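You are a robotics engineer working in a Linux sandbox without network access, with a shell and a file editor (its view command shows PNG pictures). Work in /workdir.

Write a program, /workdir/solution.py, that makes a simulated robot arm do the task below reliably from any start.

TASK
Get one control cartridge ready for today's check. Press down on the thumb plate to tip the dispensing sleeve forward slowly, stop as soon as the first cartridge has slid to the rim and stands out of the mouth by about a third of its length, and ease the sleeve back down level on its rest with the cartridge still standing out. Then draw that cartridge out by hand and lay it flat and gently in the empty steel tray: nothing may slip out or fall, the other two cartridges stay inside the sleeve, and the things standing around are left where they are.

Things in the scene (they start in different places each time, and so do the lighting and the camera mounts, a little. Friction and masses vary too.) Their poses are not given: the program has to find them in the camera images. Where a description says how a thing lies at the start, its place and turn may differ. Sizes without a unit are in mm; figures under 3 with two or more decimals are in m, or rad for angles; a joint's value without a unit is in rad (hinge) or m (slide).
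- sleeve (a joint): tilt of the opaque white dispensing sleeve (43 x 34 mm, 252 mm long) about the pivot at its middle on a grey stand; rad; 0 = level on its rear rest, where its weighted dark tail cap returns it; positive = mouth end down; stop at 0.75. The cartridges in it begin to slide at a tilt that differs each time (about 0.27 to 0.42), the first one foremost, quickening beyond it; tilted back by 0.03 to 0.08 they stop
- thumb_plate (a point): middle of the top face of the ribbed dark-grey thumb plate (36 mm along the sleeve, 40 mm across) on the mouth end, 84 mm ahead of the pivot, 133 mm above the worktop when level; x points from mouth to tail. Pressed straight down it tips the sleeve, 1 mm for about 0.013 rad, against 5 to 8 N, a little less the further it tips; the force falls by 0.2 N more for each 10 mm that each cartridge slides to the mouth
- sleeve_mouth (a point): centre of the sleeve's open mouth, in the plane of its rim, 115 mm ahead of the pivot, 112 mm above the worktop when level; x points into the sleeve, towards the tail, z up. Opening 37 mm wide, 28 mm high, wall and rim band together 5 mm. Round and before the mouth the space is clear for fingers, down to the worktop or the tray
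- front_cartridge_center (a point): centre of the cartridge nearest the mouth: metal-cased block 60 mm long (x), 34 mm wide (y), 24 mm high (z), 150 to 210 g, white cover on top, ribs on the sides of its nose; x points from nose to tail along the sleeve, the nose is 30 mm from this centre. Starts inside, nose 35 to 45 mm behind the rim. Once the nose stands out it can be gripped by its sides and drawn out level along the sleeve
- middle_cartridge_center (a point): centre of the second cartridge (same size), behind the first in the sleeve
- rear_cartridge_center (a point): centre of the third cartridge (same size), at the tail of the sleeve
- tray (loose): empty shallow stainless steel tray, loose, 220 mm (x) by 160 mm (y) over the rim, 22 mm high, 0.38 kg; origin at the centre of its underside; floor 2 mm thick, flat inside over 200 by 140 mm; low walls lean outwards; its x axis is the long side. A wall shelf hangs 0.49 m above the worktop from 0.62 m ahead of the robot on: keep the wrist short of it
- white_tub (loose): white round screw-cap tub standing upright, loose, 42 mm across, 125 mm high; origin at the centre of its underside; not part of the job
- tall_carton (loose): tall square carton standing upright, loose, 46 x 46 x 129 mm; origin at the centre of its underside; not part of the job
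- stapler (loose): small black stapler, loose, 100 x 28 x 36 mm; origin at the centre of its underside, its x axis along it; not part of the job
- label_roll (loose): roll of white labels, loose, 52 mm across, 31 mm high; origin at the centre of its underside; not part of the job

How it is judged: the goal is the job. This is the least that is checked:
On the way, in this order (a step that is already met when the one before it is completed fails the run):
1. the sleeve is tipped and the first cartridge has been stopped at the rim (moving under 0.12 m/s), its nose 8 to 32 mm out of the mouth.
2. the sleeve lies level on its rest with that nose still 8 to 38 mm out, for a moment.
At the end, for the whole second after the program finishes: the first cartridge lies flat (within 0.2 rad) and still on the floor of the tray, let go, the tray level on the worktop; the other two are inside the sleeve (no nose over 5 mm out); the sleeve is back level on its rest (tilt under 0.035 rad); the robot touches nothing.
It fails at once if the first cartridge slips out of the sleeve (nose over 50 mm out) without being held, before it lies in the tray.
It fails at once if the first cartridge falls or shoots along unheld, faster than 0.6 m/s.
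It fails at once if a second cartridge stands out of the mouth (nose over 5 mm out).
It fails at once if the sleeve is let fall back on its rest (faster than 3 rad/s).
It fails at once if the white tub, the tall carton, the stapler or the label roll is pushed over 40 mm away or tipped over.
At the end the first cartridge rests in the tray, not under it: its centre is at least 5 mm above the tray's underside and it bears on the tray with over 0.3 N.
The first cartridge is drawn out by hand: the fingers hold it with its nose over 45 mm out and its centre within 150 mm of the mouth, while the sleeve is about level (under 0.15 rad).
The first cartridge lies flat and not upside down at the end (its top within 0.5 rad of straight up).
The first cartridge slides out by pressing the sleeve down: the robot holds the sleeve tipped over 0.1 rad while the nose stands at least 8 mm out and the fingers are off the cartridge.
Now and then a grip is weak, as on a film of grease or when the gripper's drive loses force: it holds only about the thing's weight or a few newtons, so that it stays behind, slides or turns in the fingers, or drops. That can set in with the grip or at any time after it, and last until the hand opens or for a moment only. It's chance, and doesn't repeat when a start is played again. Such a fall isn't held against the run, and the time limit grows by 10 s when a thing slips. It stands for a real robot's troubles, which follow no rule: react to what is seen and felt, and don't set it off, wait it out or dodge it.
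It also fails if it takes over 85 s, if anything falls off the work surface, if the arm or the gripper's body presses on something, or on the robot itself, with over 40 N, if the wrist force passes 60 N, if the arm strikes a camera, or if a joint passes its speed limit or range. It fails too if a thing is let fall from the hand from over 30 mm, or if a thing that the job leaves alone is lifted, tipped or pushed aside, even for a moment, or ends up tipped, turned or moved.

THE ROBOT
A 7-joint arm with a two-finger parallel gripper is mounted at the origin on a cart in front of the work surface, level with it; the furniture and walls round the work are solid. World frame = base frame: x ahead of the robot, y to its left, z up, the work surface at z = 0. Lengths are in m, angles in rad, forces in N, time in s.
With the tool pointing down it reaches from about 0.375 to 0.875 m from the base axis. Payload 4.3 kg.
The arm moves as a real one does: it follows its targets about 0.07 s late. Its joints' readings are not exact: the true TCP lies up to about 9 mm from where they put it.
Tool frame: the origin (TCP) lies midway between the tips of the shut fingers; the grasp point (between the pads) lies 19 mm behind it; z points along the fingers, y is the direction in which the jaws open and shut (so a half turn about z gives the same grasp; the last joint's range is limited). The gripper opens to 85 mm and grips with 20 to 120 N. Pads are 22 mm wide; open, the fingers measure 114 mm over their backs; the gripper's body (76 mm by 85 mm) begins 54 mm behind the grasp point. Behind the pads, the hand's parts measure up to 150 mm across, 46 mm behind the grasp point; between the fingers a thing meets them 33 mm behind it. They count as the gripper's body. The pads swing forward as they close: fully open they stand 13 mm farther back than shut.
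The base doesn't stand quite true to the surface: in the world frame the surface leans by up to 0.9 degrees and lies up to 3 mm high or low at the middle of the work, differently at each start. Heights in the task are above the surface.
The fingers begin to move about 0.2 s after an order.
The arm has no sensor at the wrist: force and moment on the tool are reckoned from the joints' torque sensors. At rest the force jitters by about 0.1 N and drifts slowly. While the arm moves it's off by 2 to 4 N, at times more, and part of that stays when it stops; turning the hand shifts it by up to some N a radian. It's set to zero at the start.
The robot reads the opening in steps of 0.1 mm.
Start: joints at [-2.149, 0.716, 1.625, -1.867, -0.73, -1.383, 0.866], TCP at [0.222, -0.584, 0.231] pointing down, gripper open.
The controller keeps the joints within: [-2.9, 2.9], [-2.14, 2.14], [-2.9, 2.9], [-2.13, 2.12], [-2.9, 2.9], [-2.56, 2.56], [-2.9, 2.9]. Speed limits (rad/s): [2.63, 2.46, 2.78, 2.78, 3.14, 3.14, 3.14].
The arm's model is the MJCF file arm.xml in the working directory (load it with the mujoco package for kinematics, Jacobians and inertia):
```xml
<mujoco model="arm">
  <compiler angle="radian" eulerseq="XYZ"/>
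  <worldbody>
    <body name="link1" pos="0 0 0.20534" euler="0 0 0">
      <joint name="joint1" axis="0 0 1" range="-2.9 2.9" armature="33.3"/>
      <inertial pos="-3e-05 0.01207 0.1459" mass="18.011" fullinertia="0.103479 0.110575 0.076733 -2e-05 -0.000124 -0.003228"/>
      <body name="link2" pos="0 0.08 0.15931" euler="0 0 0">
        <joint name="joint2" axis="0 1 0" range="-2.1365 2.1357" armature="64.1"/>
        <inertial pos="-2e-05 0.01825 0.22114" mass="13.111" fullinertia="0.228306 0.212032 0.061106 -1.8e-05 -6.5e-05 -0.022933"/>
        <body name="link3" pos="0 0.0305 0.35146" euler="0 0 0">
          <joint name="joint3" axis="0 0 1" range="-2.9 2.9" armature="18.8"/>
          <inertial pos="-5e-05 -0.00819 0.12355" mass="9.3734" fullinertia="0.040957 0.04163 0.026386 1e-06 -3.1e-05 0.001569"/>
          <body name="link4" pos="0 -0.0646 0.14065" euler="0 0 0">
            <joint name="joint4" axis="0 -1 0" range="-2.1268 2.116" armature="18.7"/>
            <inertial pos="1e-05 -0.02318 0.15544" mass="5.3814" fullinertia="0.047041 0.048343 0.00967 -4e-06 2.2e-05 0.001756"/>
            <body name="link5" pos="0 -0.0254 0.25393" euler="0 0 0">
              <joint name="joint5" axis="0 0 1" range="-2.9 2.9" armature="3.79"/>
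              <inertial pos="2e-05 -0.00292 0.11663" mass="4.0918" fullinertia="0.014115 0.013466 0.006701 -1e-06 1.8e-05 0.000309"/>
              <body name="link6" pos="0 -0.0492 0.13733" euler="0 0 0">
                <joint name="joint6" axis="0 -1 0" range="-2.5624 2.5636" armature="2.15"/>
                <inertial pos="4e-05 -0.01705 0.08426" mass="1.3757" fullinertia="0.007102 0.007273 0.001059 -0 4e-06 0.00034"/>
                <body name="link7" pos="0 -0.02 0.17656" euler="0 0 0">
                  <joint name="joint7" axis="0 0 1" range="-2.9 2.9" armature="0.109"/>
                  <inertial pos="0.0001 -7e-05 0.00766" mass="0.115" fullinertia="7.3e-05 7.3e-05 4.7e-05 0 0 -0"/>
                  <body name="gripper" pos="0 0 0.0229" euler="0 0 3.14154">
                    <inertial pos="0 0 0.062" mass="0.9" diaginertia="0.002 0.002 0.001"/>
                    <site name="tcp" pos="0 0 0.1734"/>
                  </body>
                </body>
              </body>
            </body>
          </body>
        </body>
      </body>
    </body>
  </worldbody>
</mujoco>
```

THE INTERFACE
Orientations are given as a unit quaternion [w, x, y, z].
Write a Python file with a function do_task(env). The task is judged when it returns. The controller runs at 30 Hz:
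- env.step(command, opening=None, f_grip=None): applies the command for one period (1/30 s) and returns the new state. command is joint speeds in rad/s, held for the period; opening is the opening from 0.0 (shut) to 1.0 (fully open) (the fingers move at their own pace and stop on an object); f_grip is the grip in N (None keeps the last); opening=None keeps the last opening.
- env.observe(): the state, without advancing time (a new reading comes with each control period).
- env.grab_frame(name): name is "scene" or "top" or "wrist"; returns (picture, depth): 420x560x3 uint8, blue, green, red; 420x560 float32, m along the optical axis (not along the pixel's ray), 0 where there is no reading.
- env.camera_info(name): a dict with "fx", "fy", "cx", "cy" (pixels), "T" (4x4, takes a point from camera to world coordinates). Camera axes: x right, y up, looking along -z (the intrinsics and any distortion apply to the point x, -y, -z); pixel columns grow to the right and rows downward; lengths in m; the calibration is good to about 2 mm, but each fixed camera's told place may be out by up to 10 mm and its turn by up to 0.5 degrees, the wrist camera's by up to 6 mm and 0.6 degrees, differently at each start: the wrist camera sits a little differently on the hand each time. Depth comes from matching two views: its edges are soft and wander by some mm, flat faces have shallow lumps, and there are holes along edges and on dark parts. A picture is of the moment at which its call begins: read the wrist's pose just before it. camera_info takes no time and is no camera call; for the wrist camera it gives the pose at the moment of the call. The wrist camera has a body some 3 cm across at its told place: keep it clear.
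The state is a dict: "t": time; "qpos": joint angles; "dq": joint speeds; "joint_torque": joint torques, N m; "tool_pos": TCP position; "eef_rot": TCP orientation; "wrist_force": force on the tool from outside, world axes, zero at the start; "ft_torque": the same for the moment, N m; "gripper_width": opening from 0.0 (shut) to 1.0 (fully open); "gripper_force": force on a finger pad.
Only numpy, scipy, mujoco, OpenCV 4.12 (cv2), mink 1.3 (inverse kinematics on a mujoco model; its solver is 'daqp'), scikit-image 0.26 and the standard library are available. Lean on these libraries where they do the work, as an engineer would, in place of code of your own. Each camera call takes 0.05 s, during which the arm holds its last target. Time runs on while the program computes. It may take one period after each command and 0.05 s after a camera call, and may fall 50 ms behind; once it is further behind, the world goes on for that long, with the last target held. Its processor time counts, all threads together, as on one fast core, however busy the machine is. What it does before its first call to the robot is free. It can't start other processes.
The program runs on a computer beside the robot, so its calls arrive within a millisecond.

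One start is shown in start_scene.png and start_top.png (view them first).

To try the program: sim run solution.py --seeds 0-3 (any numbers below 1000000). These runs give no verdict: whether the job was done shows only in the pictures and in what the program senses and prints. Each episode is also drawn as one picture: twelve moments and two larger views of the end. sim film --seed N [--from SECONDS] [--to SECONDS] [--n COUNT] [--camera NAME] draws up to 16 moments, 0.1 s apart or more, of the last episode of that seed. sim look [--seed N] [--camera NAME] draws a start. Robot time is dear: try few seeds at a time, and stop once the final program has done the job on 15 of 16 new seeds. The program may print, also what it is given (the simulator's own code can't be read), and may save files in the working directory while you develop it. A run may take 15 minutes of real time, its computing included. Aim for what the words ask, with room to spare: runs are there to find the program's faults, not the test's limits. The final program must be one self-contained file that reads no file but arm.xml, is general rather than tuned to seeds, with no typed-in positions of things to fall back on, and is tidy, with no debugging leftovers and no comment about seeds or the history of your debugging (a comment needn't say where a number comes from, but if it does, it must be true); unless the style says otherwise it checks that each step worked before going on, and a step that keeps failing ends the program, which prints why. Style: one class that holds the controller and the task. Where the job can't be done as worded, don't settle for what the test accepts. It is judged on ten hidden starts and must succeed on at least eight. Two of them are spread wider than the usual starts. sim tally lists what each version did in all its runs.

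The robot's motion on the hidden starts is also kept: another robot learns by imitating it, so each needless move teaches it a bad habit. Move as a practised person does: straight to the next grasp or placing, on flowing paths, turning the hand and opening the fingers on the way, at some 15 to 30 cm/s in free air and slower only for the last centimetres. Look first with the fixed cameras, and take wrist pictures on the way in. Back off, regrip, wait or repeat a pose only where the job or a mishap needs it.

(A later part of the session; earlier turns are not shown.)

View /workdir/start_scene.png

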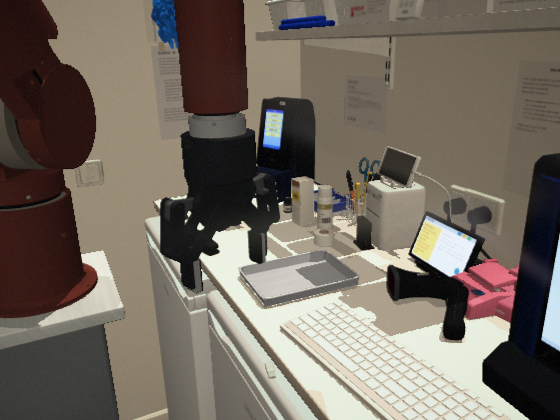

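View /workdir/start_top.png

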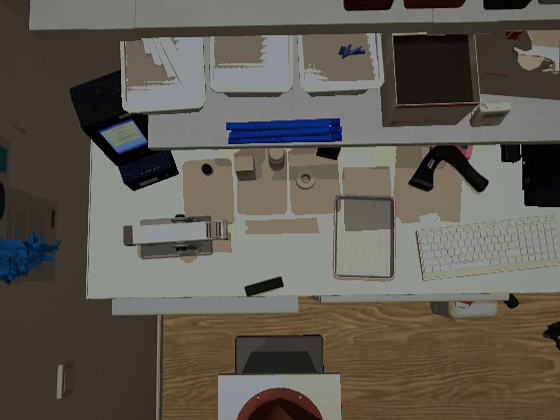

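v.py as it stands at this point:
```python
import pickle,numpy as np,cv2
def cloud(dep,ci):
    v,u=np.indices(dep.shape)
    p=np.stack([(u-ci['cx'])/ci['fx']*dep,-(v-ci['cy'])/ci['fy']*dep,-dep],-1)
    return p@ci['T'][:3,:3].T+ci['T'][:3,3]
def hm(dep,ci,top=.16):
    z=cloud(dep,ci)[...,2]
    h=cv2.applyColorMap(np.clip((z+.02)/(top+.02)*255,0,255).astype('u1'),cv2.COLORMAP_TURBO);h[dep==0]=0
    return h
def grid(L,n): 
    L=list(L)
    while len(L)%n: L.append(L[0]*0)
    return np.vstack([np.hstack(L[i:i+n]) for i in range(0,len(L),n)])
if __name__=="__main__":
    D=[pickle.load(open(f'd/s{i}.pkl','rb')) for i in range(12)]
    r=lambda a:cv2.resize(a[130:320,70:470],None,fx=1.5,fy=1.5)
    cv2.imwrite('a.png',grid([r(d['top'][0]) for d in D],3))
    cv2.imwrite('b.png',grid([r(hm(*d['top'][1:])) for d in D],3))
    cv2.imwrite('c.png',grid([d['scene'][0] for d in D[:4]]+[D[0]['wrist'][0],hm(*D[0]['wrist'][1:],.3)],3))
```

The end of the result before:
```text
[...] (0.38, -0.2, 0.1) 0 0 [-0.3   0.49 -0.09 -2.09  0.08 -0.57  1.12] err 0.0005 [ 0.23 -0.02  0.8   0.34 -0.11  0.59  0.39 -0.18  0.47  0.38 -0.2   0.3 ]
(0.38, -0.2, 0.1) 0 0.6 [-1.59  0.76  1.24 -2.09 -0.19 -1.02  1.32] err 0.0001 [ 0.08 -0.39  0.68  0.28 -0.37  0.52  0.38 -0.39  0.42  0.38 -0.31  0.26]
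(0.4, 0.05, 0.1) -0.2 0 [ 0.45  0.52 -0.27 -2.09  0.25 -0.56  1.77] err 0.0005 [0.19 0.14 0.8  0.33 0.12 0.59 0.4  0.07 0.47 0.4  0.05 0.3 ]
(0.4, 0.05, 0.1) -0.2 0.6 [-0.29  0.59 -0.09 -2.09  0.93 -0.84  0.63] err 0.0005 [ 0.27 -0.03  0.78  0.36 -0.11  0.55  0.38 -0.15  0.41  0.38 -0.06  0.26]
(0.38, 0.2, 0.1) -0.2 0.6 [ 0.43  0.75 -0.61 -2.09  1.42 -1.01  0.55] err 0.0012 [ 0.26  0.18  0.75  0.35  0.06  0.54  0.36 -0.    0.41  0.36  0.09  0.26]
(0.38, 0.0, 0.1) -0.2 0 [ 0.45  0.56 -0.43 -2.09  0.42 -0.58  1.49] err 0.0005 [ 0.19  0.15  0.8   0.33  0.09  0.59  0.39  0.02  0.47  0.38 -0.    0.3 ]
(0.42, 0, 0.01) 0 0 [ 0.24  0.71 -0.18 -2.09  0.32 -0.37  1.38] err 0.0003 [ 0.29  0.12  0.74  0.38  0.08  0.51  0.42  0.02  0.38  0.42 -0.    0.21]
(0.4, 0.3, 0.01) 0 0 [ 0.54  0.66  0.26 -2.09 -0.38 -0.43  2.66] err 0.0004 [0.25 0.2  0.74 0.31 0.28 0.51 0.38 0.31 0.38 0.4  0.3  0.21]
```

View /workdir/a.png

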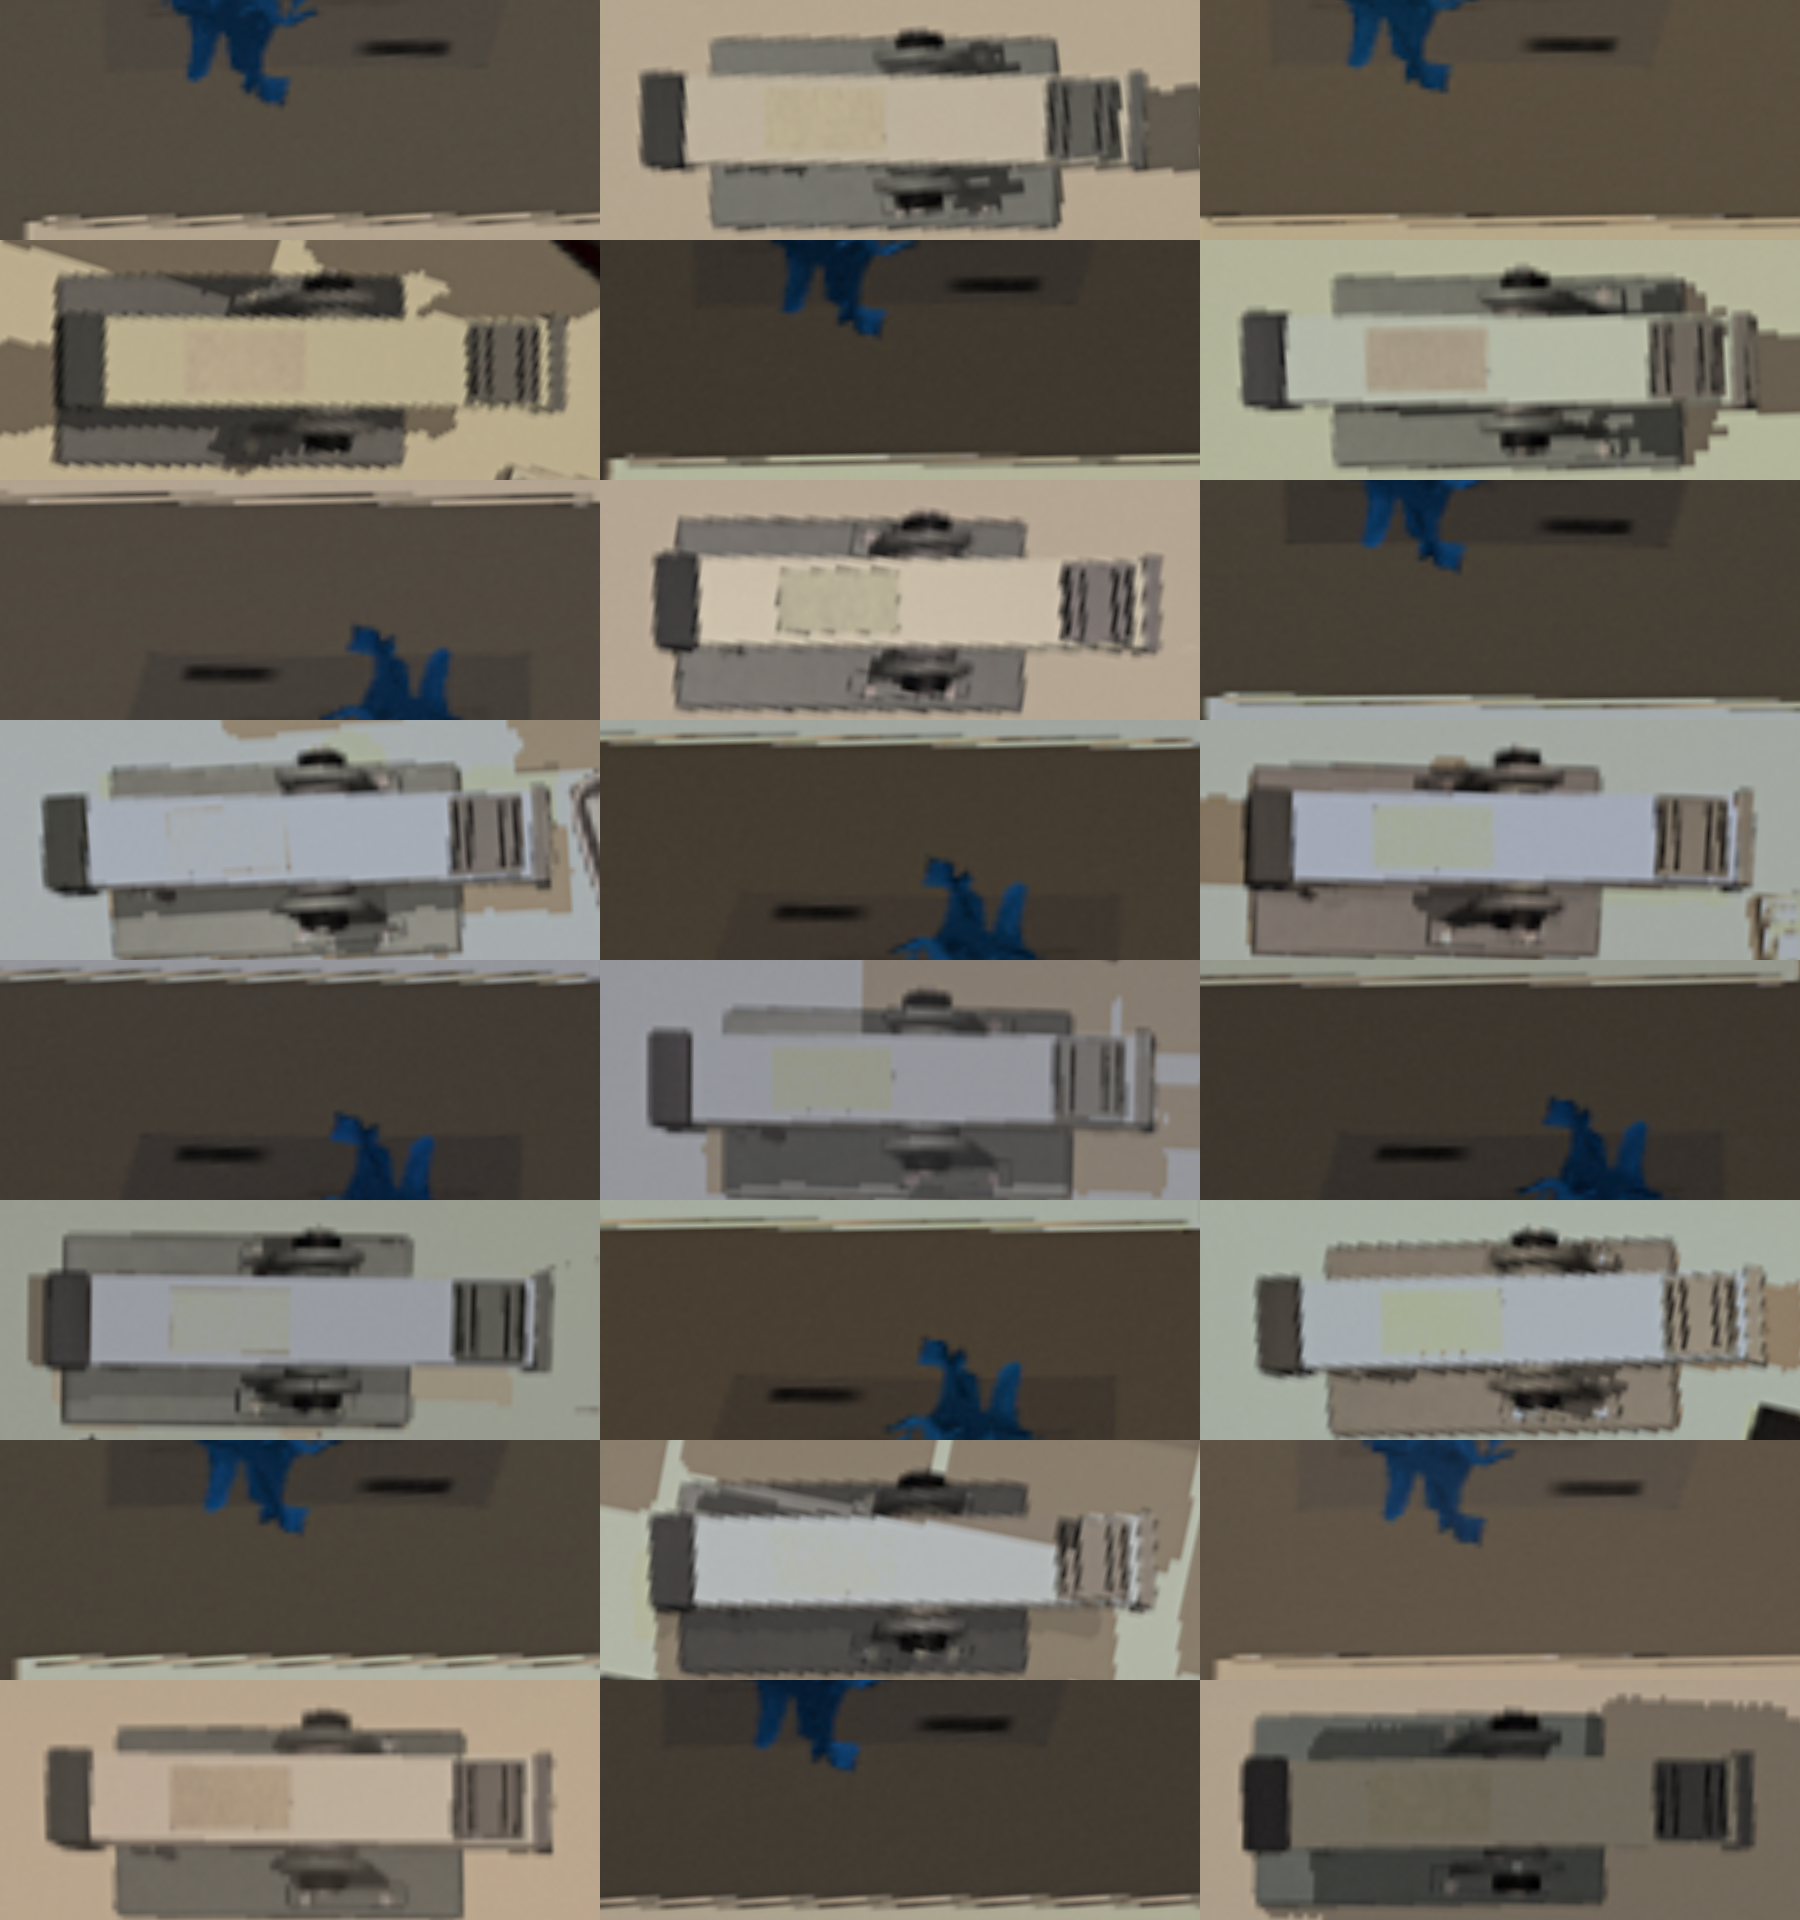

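```bash
cd /workdir; cat > base.py <<'E'
import cv2, mink, mujoco, numpy as np
from scipy import ndimage
from scipy.interpolate import BPoly
from scipy.spatial.transform import Rotation
DT=1/30; UP=np.array([0,0,1.])
PLATE=np.array([.084,0,.021])
def turn(v): return Rotation.from_rotvec(v).as_matrix()
def smooth(u):
    u=np.clip(u,0,1); return u*u*(3-2*u)
class View:
    def __init__(s,env,name):
        s.k=env.camera_info(name); s.bgr,s.depth=env.grab_frame(name); s.R=s.k['T'][:3,:3].copy(); s.p=s.k['T'][:3,3].copy()
    def cloud(s,n=1):
        v,u=np.mgrid[0:420:n,0:560:n]; d=s.depth[::n,::n]; d=np.where(d>0,d,np.nan);k=s.k
        return np.stack([(u-k['cx'])/k['fx']*d,(k['cy']-v)/k['fy']*d,-d],-1)@s.R.T+s.p
    def px(s,X):
        c=(X-s.p)@s.R;k=s.k
        return k['cx']-k['fx']*c[...,0]/c[...,2],k['cy']+k['fy']*c[...,1]/c[...,2]
    def sample(s,im,X):
        u,v=s.px(X); return cv2.remap(im,u.astype('f4'),v.astype('f4'),cv2.INTER_LINEAR,borderMode=cv2.BORDER_REPLICATE)
    def shade(s): return np.log(cv2.cvtColor(s.bgr,cv2.COLOR_BGR2GRAY).astype('f4')+10)
class Base:
    def __init__(s,env):
        s.env=env; m=mujoco.MjModel.from_xml_path('arm.xml'); s.arm=mink.Configuration(m)
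        s.tool=mink.FrameTask('tcp','site',1,.3); s.elbow=mink.PostureTask(m,np.array([0,0,.01,0,0,0,0]))
        s.limits=[mink.ConfigurationLimit(m,gain=.3,min_distance_from_limits=.03),mink.VelocityLimit(m,{f'joint{i}':1.8 for i in range(1,8)})]
        s.st=env.observe(); s.arm.update(s.st['qpos']); s.posture=s.st['qpos'].copy()
        T=s.arm.get_transform_frame_to_world('tcp','site'); s.p=T.translation(); s.R=T.rotation().as_matrix(); s.log=[];s.views=[];s.v=0
    def step(s,p,R=None,opening=None,grip=None):
        s.v=np.linalg.norm(p-s.p)/DT
        s.p=p; s.R=s.R if R is None else R
        s.tool.set_target(mink.SE3.from_rotation_and_translation(mink.SO3.from_matrix(s.R),p)); s.elbow.set_target(s.posture)
        v=mink.solve_ik(s.arm,[s.tool,s.elbow],DT,'daqp',damping=1e-6,limits=s.limits); s.arm.integrate_inplace(v,DT)
        s.st=s.env.step(v,opening,grip); s.log.append(dict(s.st,cmd=p,qc=s.arm.q))
    def move(s,pts,R=None,speed=.28,end=0.,opening=None,elbow=None,acc=.6):
        c=BPoly(np.array([s.p,*pts])[:,None],[0,1])(np.linspace(0,1,200)); L=np.r_[0,np.cumsum(np.linalg.norm(np.diff(c,axis=0),axis=1))]
        v=np.minimum(speed,np.sqrt(np.minimum(s.v**2+2*acc*L,end**2+2*acc*(L[-1]-L))))
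        t=np.r_[0,np.cumsum(2*np.diff(L)/(v[1:]+v[:-1]))]; R0=s.R; w=Rotation.from_matrix((R0 if R is None else R)@R0.T).as_rotvec(); e0=s.posture[2]
        n=int(np.ceil(t[-1]/DT))
        for u in np.arange(1,n+1)/n:
            if elbow is not None: s.posture[2]=e0+(elbow-e0)*smooth(u)
            s.step(np.array([np.interp(u*t[-1],t,x) for x in c.T]),turn(w*smooth(u))@R0,opening)
    def look(s,name,tag=''):
        v=View(s.env,name); v.tag=tag; v.st=s.st; v.t=s.env.observe()['t']; v.cmd=s.p; s.views.append(v); return v
    def survey(s):
        v=s.look('top');s.look('wrist','start');P=v.cloud(); ok=(P[...,0]>.27)&(P[...,0]<.75)&(abs(P[...,1])<.6)
        Q=P[ok&(abs(P[...,2])<.04)][::5]; c=np.array([0,0,np.median(Q[:,2])]);A=np.c_[Q[:,:2],np.ones(len(Q))]
        for tol in(.012,.008,.006,.006):
            m=abs(A@c-Q[:,2])<tol; c=np.linalg.lstsq(A[m],Q[m,2],rcond=None)[0]
        H=P[...,2]-P[...,:2]@c[:2]-c[2]
        lab,n=ndimage.label(ok&(H>.11)&(H<.15))
        for k in np.flatnonzero(np.bincount(lab.ravel())>800)[1:]:
            S=P[lab==k];m=S.mean(0);a=np.linalg.svd(S[:,:2]-m[:2],full_matrices=False)[2][0]
            if a[1]>0:a=-a
            if abs(np.ptp((S[:,:2]-m[:2])@a)-.25)<.04: break
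        a=np.r_[a,0]; s.F=np.c_[a,np.cross(UP,a),UP]; s.o=m+.011*a; s.o[2]=.112
    def coarse(s,v):
        L=(v.cloud(2).reshape(-1,3)-s.o)@s.F
        L=L[(abs(L[:,2]-.019)<.018)&(abs(L[:,1])<.055)&(L[:,0]>.04)&(L[:,0]<.16)]
        z=np.median(L[:,2]);L=L[abs(L[:,2]-z)<.006]; x=np.percentile(L[:,0],99); L=L[L[:,0]>x-.04]
        d=np.array([x-.115,np.mean(np.percentile(L[:,1],[3,97])),z-.019]); print('coarse',d); s.o=s.o+s.F@d
    def save(s,name):
        import pickle
        tag="%d"%(abs(s.views[0].k['T'][0,3])*1e7%1e5); print('tag',tag)
        pickle.dump(dict(log=s.log,views=s.views,o=s.o,F=s.F),open(f'd/{name}{tag}.pkl','wb'))
E
cat base.py - > e1.py <<'E'
def do_task(env):
    s=Base(env); s.survey(); R=s.F@np.diag([1,-1,-1]); a=s.F[:,0]
    h=s.o+s.F@PLATE+.06*UP
    s.move([h+.05*UP+.05*a,h],R,opening=0.,elbow=0.,end=.05)
    s.coarse(s.look('wrist','hover'))
    s.move([s.o+s.F@PLATE+.03*UP,s.o+s.F@PLATE+.012*UP],speed=.1,end=.02)
    s.look('wrist','near'); s.look('scene','near')
    try:
        for i in range(24): s.step(s.p-UP*.0005)
        th=0
        while th<.2:
            th+=.2*DT; s.step(s.o+s.F@turn([0,th,0])@PLATE)
        while th<.55:
            th+=.002; s.step(s.o+s.F@turn([0,th,0])@PLATE); v=s.look('wrist','tip'); v.th=th
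            L=(v.cloud(4).reshape(-1,3)-s.o)@(s.F@turn([0,th,0]))
            if ((abs(L[:,2]-.012)<.012)&(abs(L[:,1])<.015)&(L[:,0]>.123)&(L[:,0]<.16)).sum()>10: break
        print(th,s.st['t'])
        for i in range(10):
            th-=.03 if i<4 else .01; s.step(s.o+s.F@turn([0,th,0])@PLATE); v=s.look('wrist','tip'); v.th=th
        while th>-.15:
            th-=.3*DT; s.step(s.o+s.F@turn([0,th,0])@PLATE)
        s.move([s.p+.02*UP,s.p+.02*UP+.04*a],opening=.7,speed=.08); s.look('wrist','after');s.look('scene','after')
    finally: s.save('e')
E
sim run e1.py --seeds 0; sim run e1.py --seeds 3; ls pics
```

```text
seed 0: stopped at 16.63 s: the program stopped with an error, or used up its computing time (16.63 s)
  peaks (forces smoothed over 0.04 s; joint_speed as a share of its limit): {'wrist_N': 13.0, 'joint_speed': 0.59}
  printed:
    Traceback (most recent call last):
      File "/workdir/e1.py", line 88, in do_task
        finally: s.save('e')
                 ~~~~~~^^^^^
      File "/workdir/e1.py", line 65, in save
        pickle.dump(dict(log=s.log,views=s.views,o=s.o,F=s.F),open(f'd/{name}{tag}.pkl','wb'))
        ~~~~~~~~~~~^^^^^^^^^^^^^^^^^^^^^^^^^^^^^^^^^^^^^^^^^^^^^^^^^^^^^^^^^^^^^^^^^^^^^^^^^^^
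    OSError: [Errno 27] File too large
    coarse [-0.00438438 -0.01474278  0.0055147 ]
    0.40066666666666667 13.65
    tag 13736
seed 0 drawn, picture: /workdir/pics/film_13_0.png
1 run
seed 3: stopped at 15.95 s: the program stopped with an error, or used up its computing time (15.95 s)
  peaks (forces smoothed over 0.04 s; joint_speed as a share of its limit): {'wrist_N': 11.35, 'joint_speed': 0.52}
  printed:
    Traceback (most recent call last):
      File "/workdir/e1.py", line 88, in do_task
        finally: s.save('e')
                 ~~~~~~^^^^^
      File "/workdir/e1.py", line 65, in save
        pickle.dump(dict(log=s.log,views=s.views,o=s.o,F=s.F),open(f'd/{name}{tag}.pkl','wb'))
        ~~~~~~~~~~~^^^^^^^^^^^^^^^^^^^^^^^^^^^^^^^^^^^^^^^^^^^^^^^^^^^^^^^^^^^^^^^^^^^^^^^^^^^
    OSError: [Errno 27] File too large
    coarse [-0.0089371  -0.00838725 -0.00109834]
    0.4026666666666667 12.9667
    tag 91593
seed 3 drawn, picture: /workdir/pics/film_14_3.png
1 run
film_13_0.png
film_14_3.png
```

View /workdir/pics/film_14_3.png

```bash
cd /workdir; ls -la d/e*; sim tally
```

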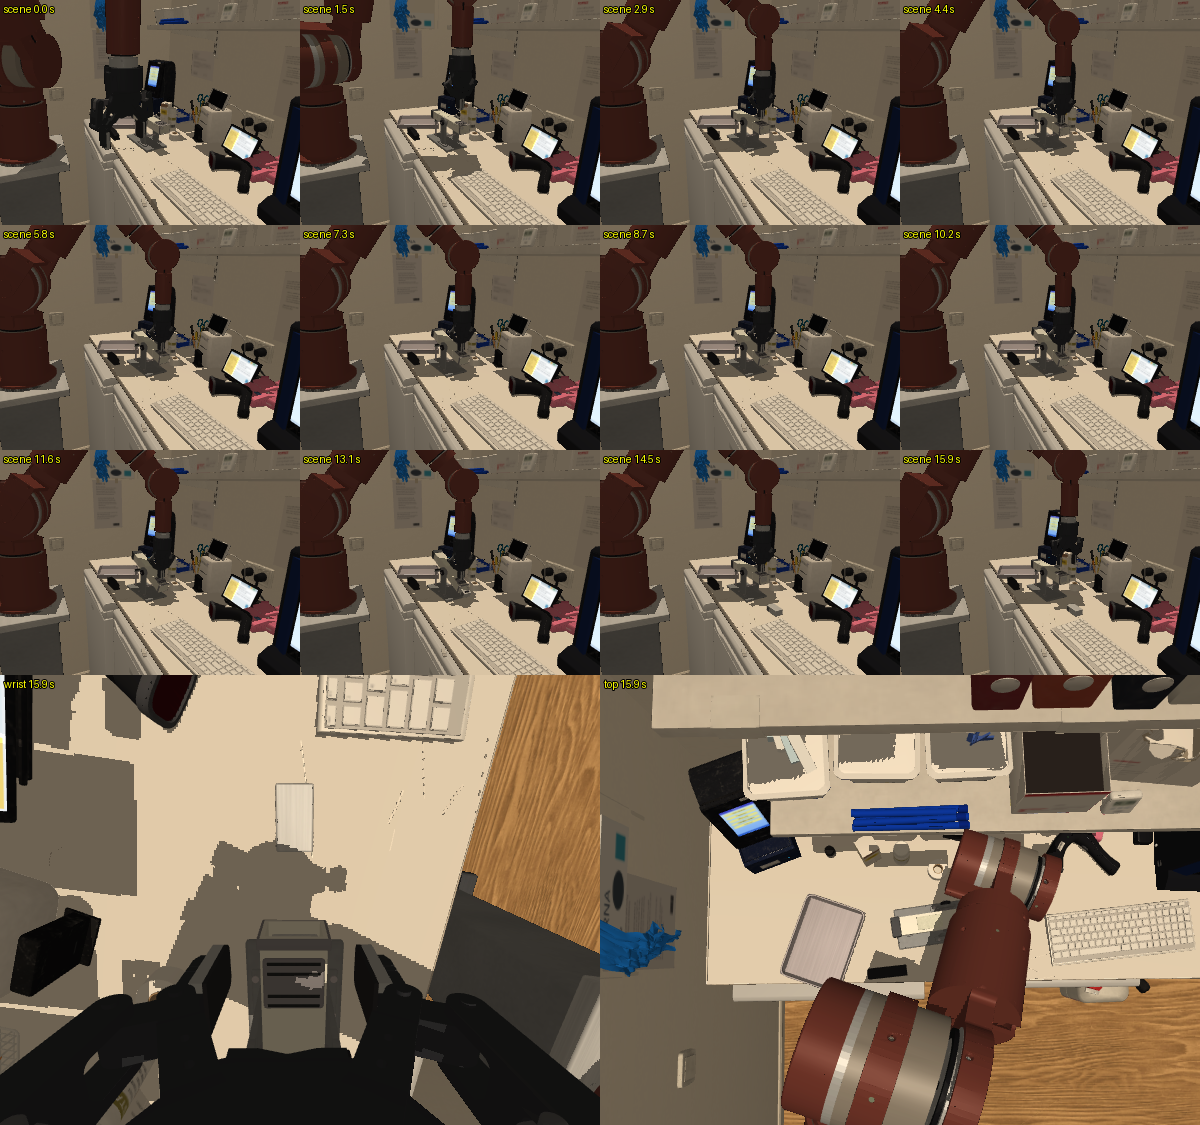

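```text
-rw-r--r-- 1 agent agent 67108864 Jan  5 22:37 d/e13736.pkl
-rw-r--r-- 1 agent agent 67108864 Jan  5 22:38 d/e91593.pkl
version 1, grab.py: 12 runs, on seeds 0-11; peak wrist force 0 N, highest fall 0 mm, largest shift of a thing to be left alone 0 mm
version 2, e1.py: 2 runs, on seeds 0,3; peak wrist force 13 N, highest fall 16 mm, largest shift of a thing to be left alone 0 mm
The program as it stands hasn't run.
```

```bash
cd /workdir; cat > ld.py <<'E'
import pickle,numpy as np,cv2,base
from v import grid
class U(pickle._Unpickler):
    def find_class(s,m,n): return base.View if n=='View' else super().find_class(m,n)
def salvage(f):
    u=U(open(f,'rb'))
    try: u.load()
    except Exception as e: pass
    M=list(u.memo.values())
    return [x for x in M if isinstance(x,dict) and 'qc' in x],[x for x in M if isinstance(x,base.View) and hasattr(x,'t')]
def plot(series,w=1500,h=260):
    out=[]
    for name,x,ys in series:
        im=np.full((h,w,3),255,'u1'); x=np.array(x); ys=np.array(ys,float).reshape(len(x),-1); lo,hi=np.nanmin(ys),np.nanmax(ys)+1e-9
        X=lambda t:(60+(t-x[0])/(x[-1]-x[0])*(w-70)); Y=lambda y:h-20-(y-lo)/(hi-lo)*(h-35)
        for t in range(int(x[0])+1,int(x[-1])+1): cv2.line(im,(int(X(t)),0),(int(X(t)),h-15),(220,)*3); cv2.putText(im,str(t),(int(X(t)),h-3),0,.4,0)
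        for y in np.linspace(lo,hi,6): cv2.line(im,(60,int(Y(y))),(w,int(Y(y))),(220,)*3); cv2.putText(im,'%.3g'%y,(2,int(Y(y))),0,.4,0)
        for y,c in zip(ys.T,[(0,0,255),(0,160,0),(255,0,0),(0,0,0)]*3):
            k=np.isfinite(y); cv2.polylines(im,[np.c_[X(x[k]),Y(y[k])].astype('i4')],False,c,1,cv2.LINE_AA)
        cv2.putText(im,name,(70,14),0,.5,0); out.append(im)
    return np.vstack(out)
E
python - <<'E'
from ld import *
S=[]
for f in ['d/e13736.pkl','d/e91593.pkl']:
    L,V=salvage(f); print(len(L),len(V)); g=lambda k:np.array([l[k] for l in L]); t=g('t')
    S+=[('F',t,g('wrist_force')),('M',t,g('ft_torque')),('z',t[t>4],np.c_[g('tool_pos')[:,2],g('cmd')[:,2]][t>4])]
    print((g('qc')-g('qpos'))[[150,200]].round(4))
cv2.imwrite('a.png',plot(S))
from v import hm
cv2.imwrite('b.png',grid([V[i].bgr for i in (2,3,-1)]+[hm(V[i].depth,V[i].k,.2) for i in (2,3,-1)],3))
E
sim film --seed 3 --from 12.3 --to 13.4 --n 12 --camera wrist;sim film --seed 0 --from 13.0 --to 14.1 --n 12 --camera wrist
```

View /workdir/a.png

View /workdir/b.png

```text
328 40
[[-0.0039  0.003   0.0002 -0.0015 -0.0002  0.0032 -0.0025]
 [-0.0047  0.0012  0.0002 -0.0004 -0.0002  0.0008 -0.0023]]
306 40
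[[-0.0043  0.0011 -0.0006 -0.001  -0.0004 -0.     -0.0022]
 [-0.0038  0.0011 -0.0006 -0.0012 -0.0004 -0.0004 -0.0016]]
picture: /workdir/pics/part_0_3.png
picture: /workdir/pics/part_1_0.png
```

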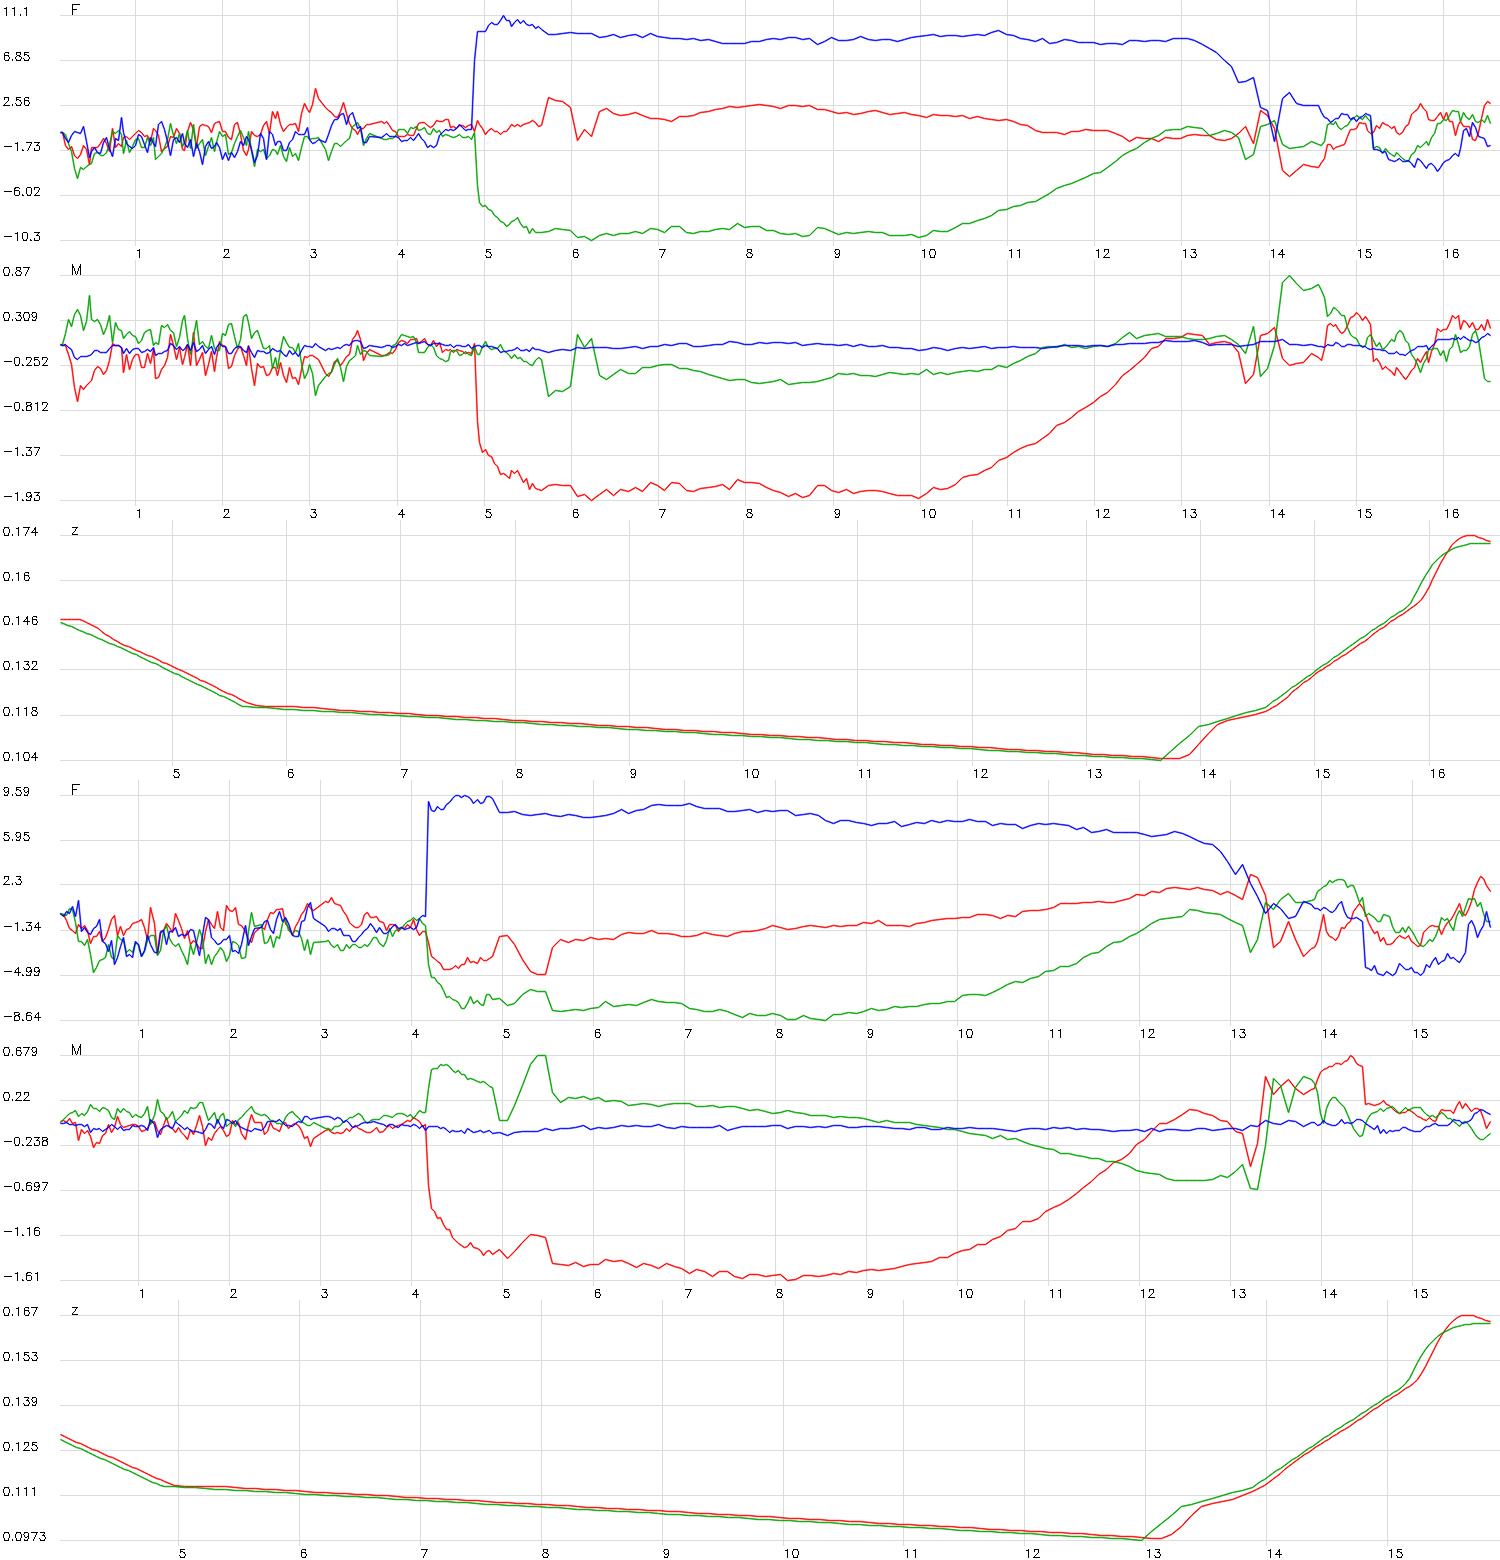

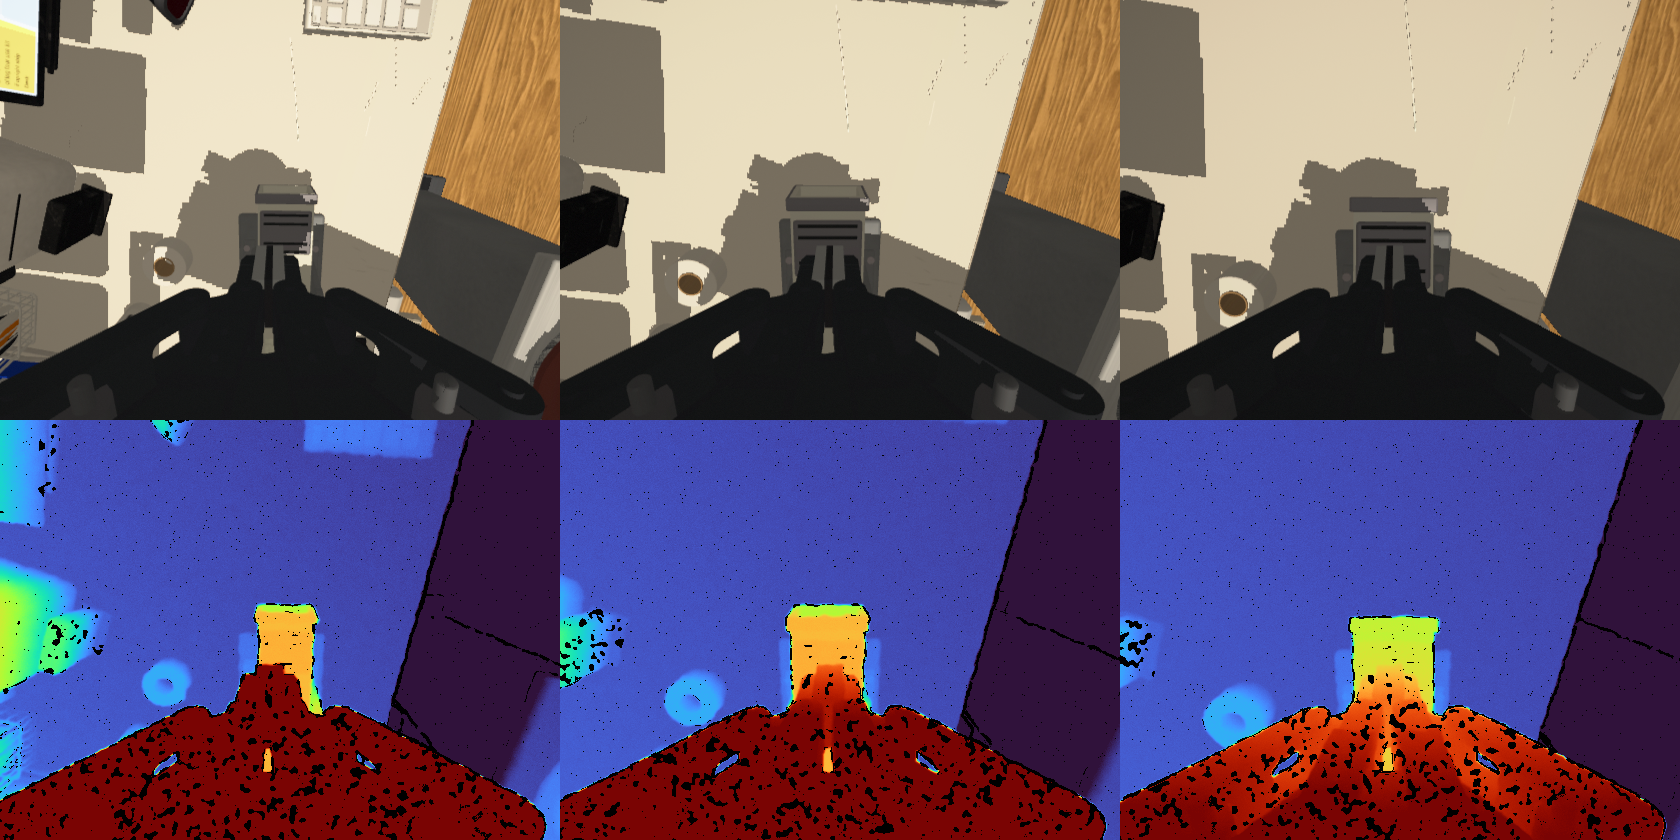

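View /workdir/pics/part_0_3.png

View /workdir/pics/part_1_0.png

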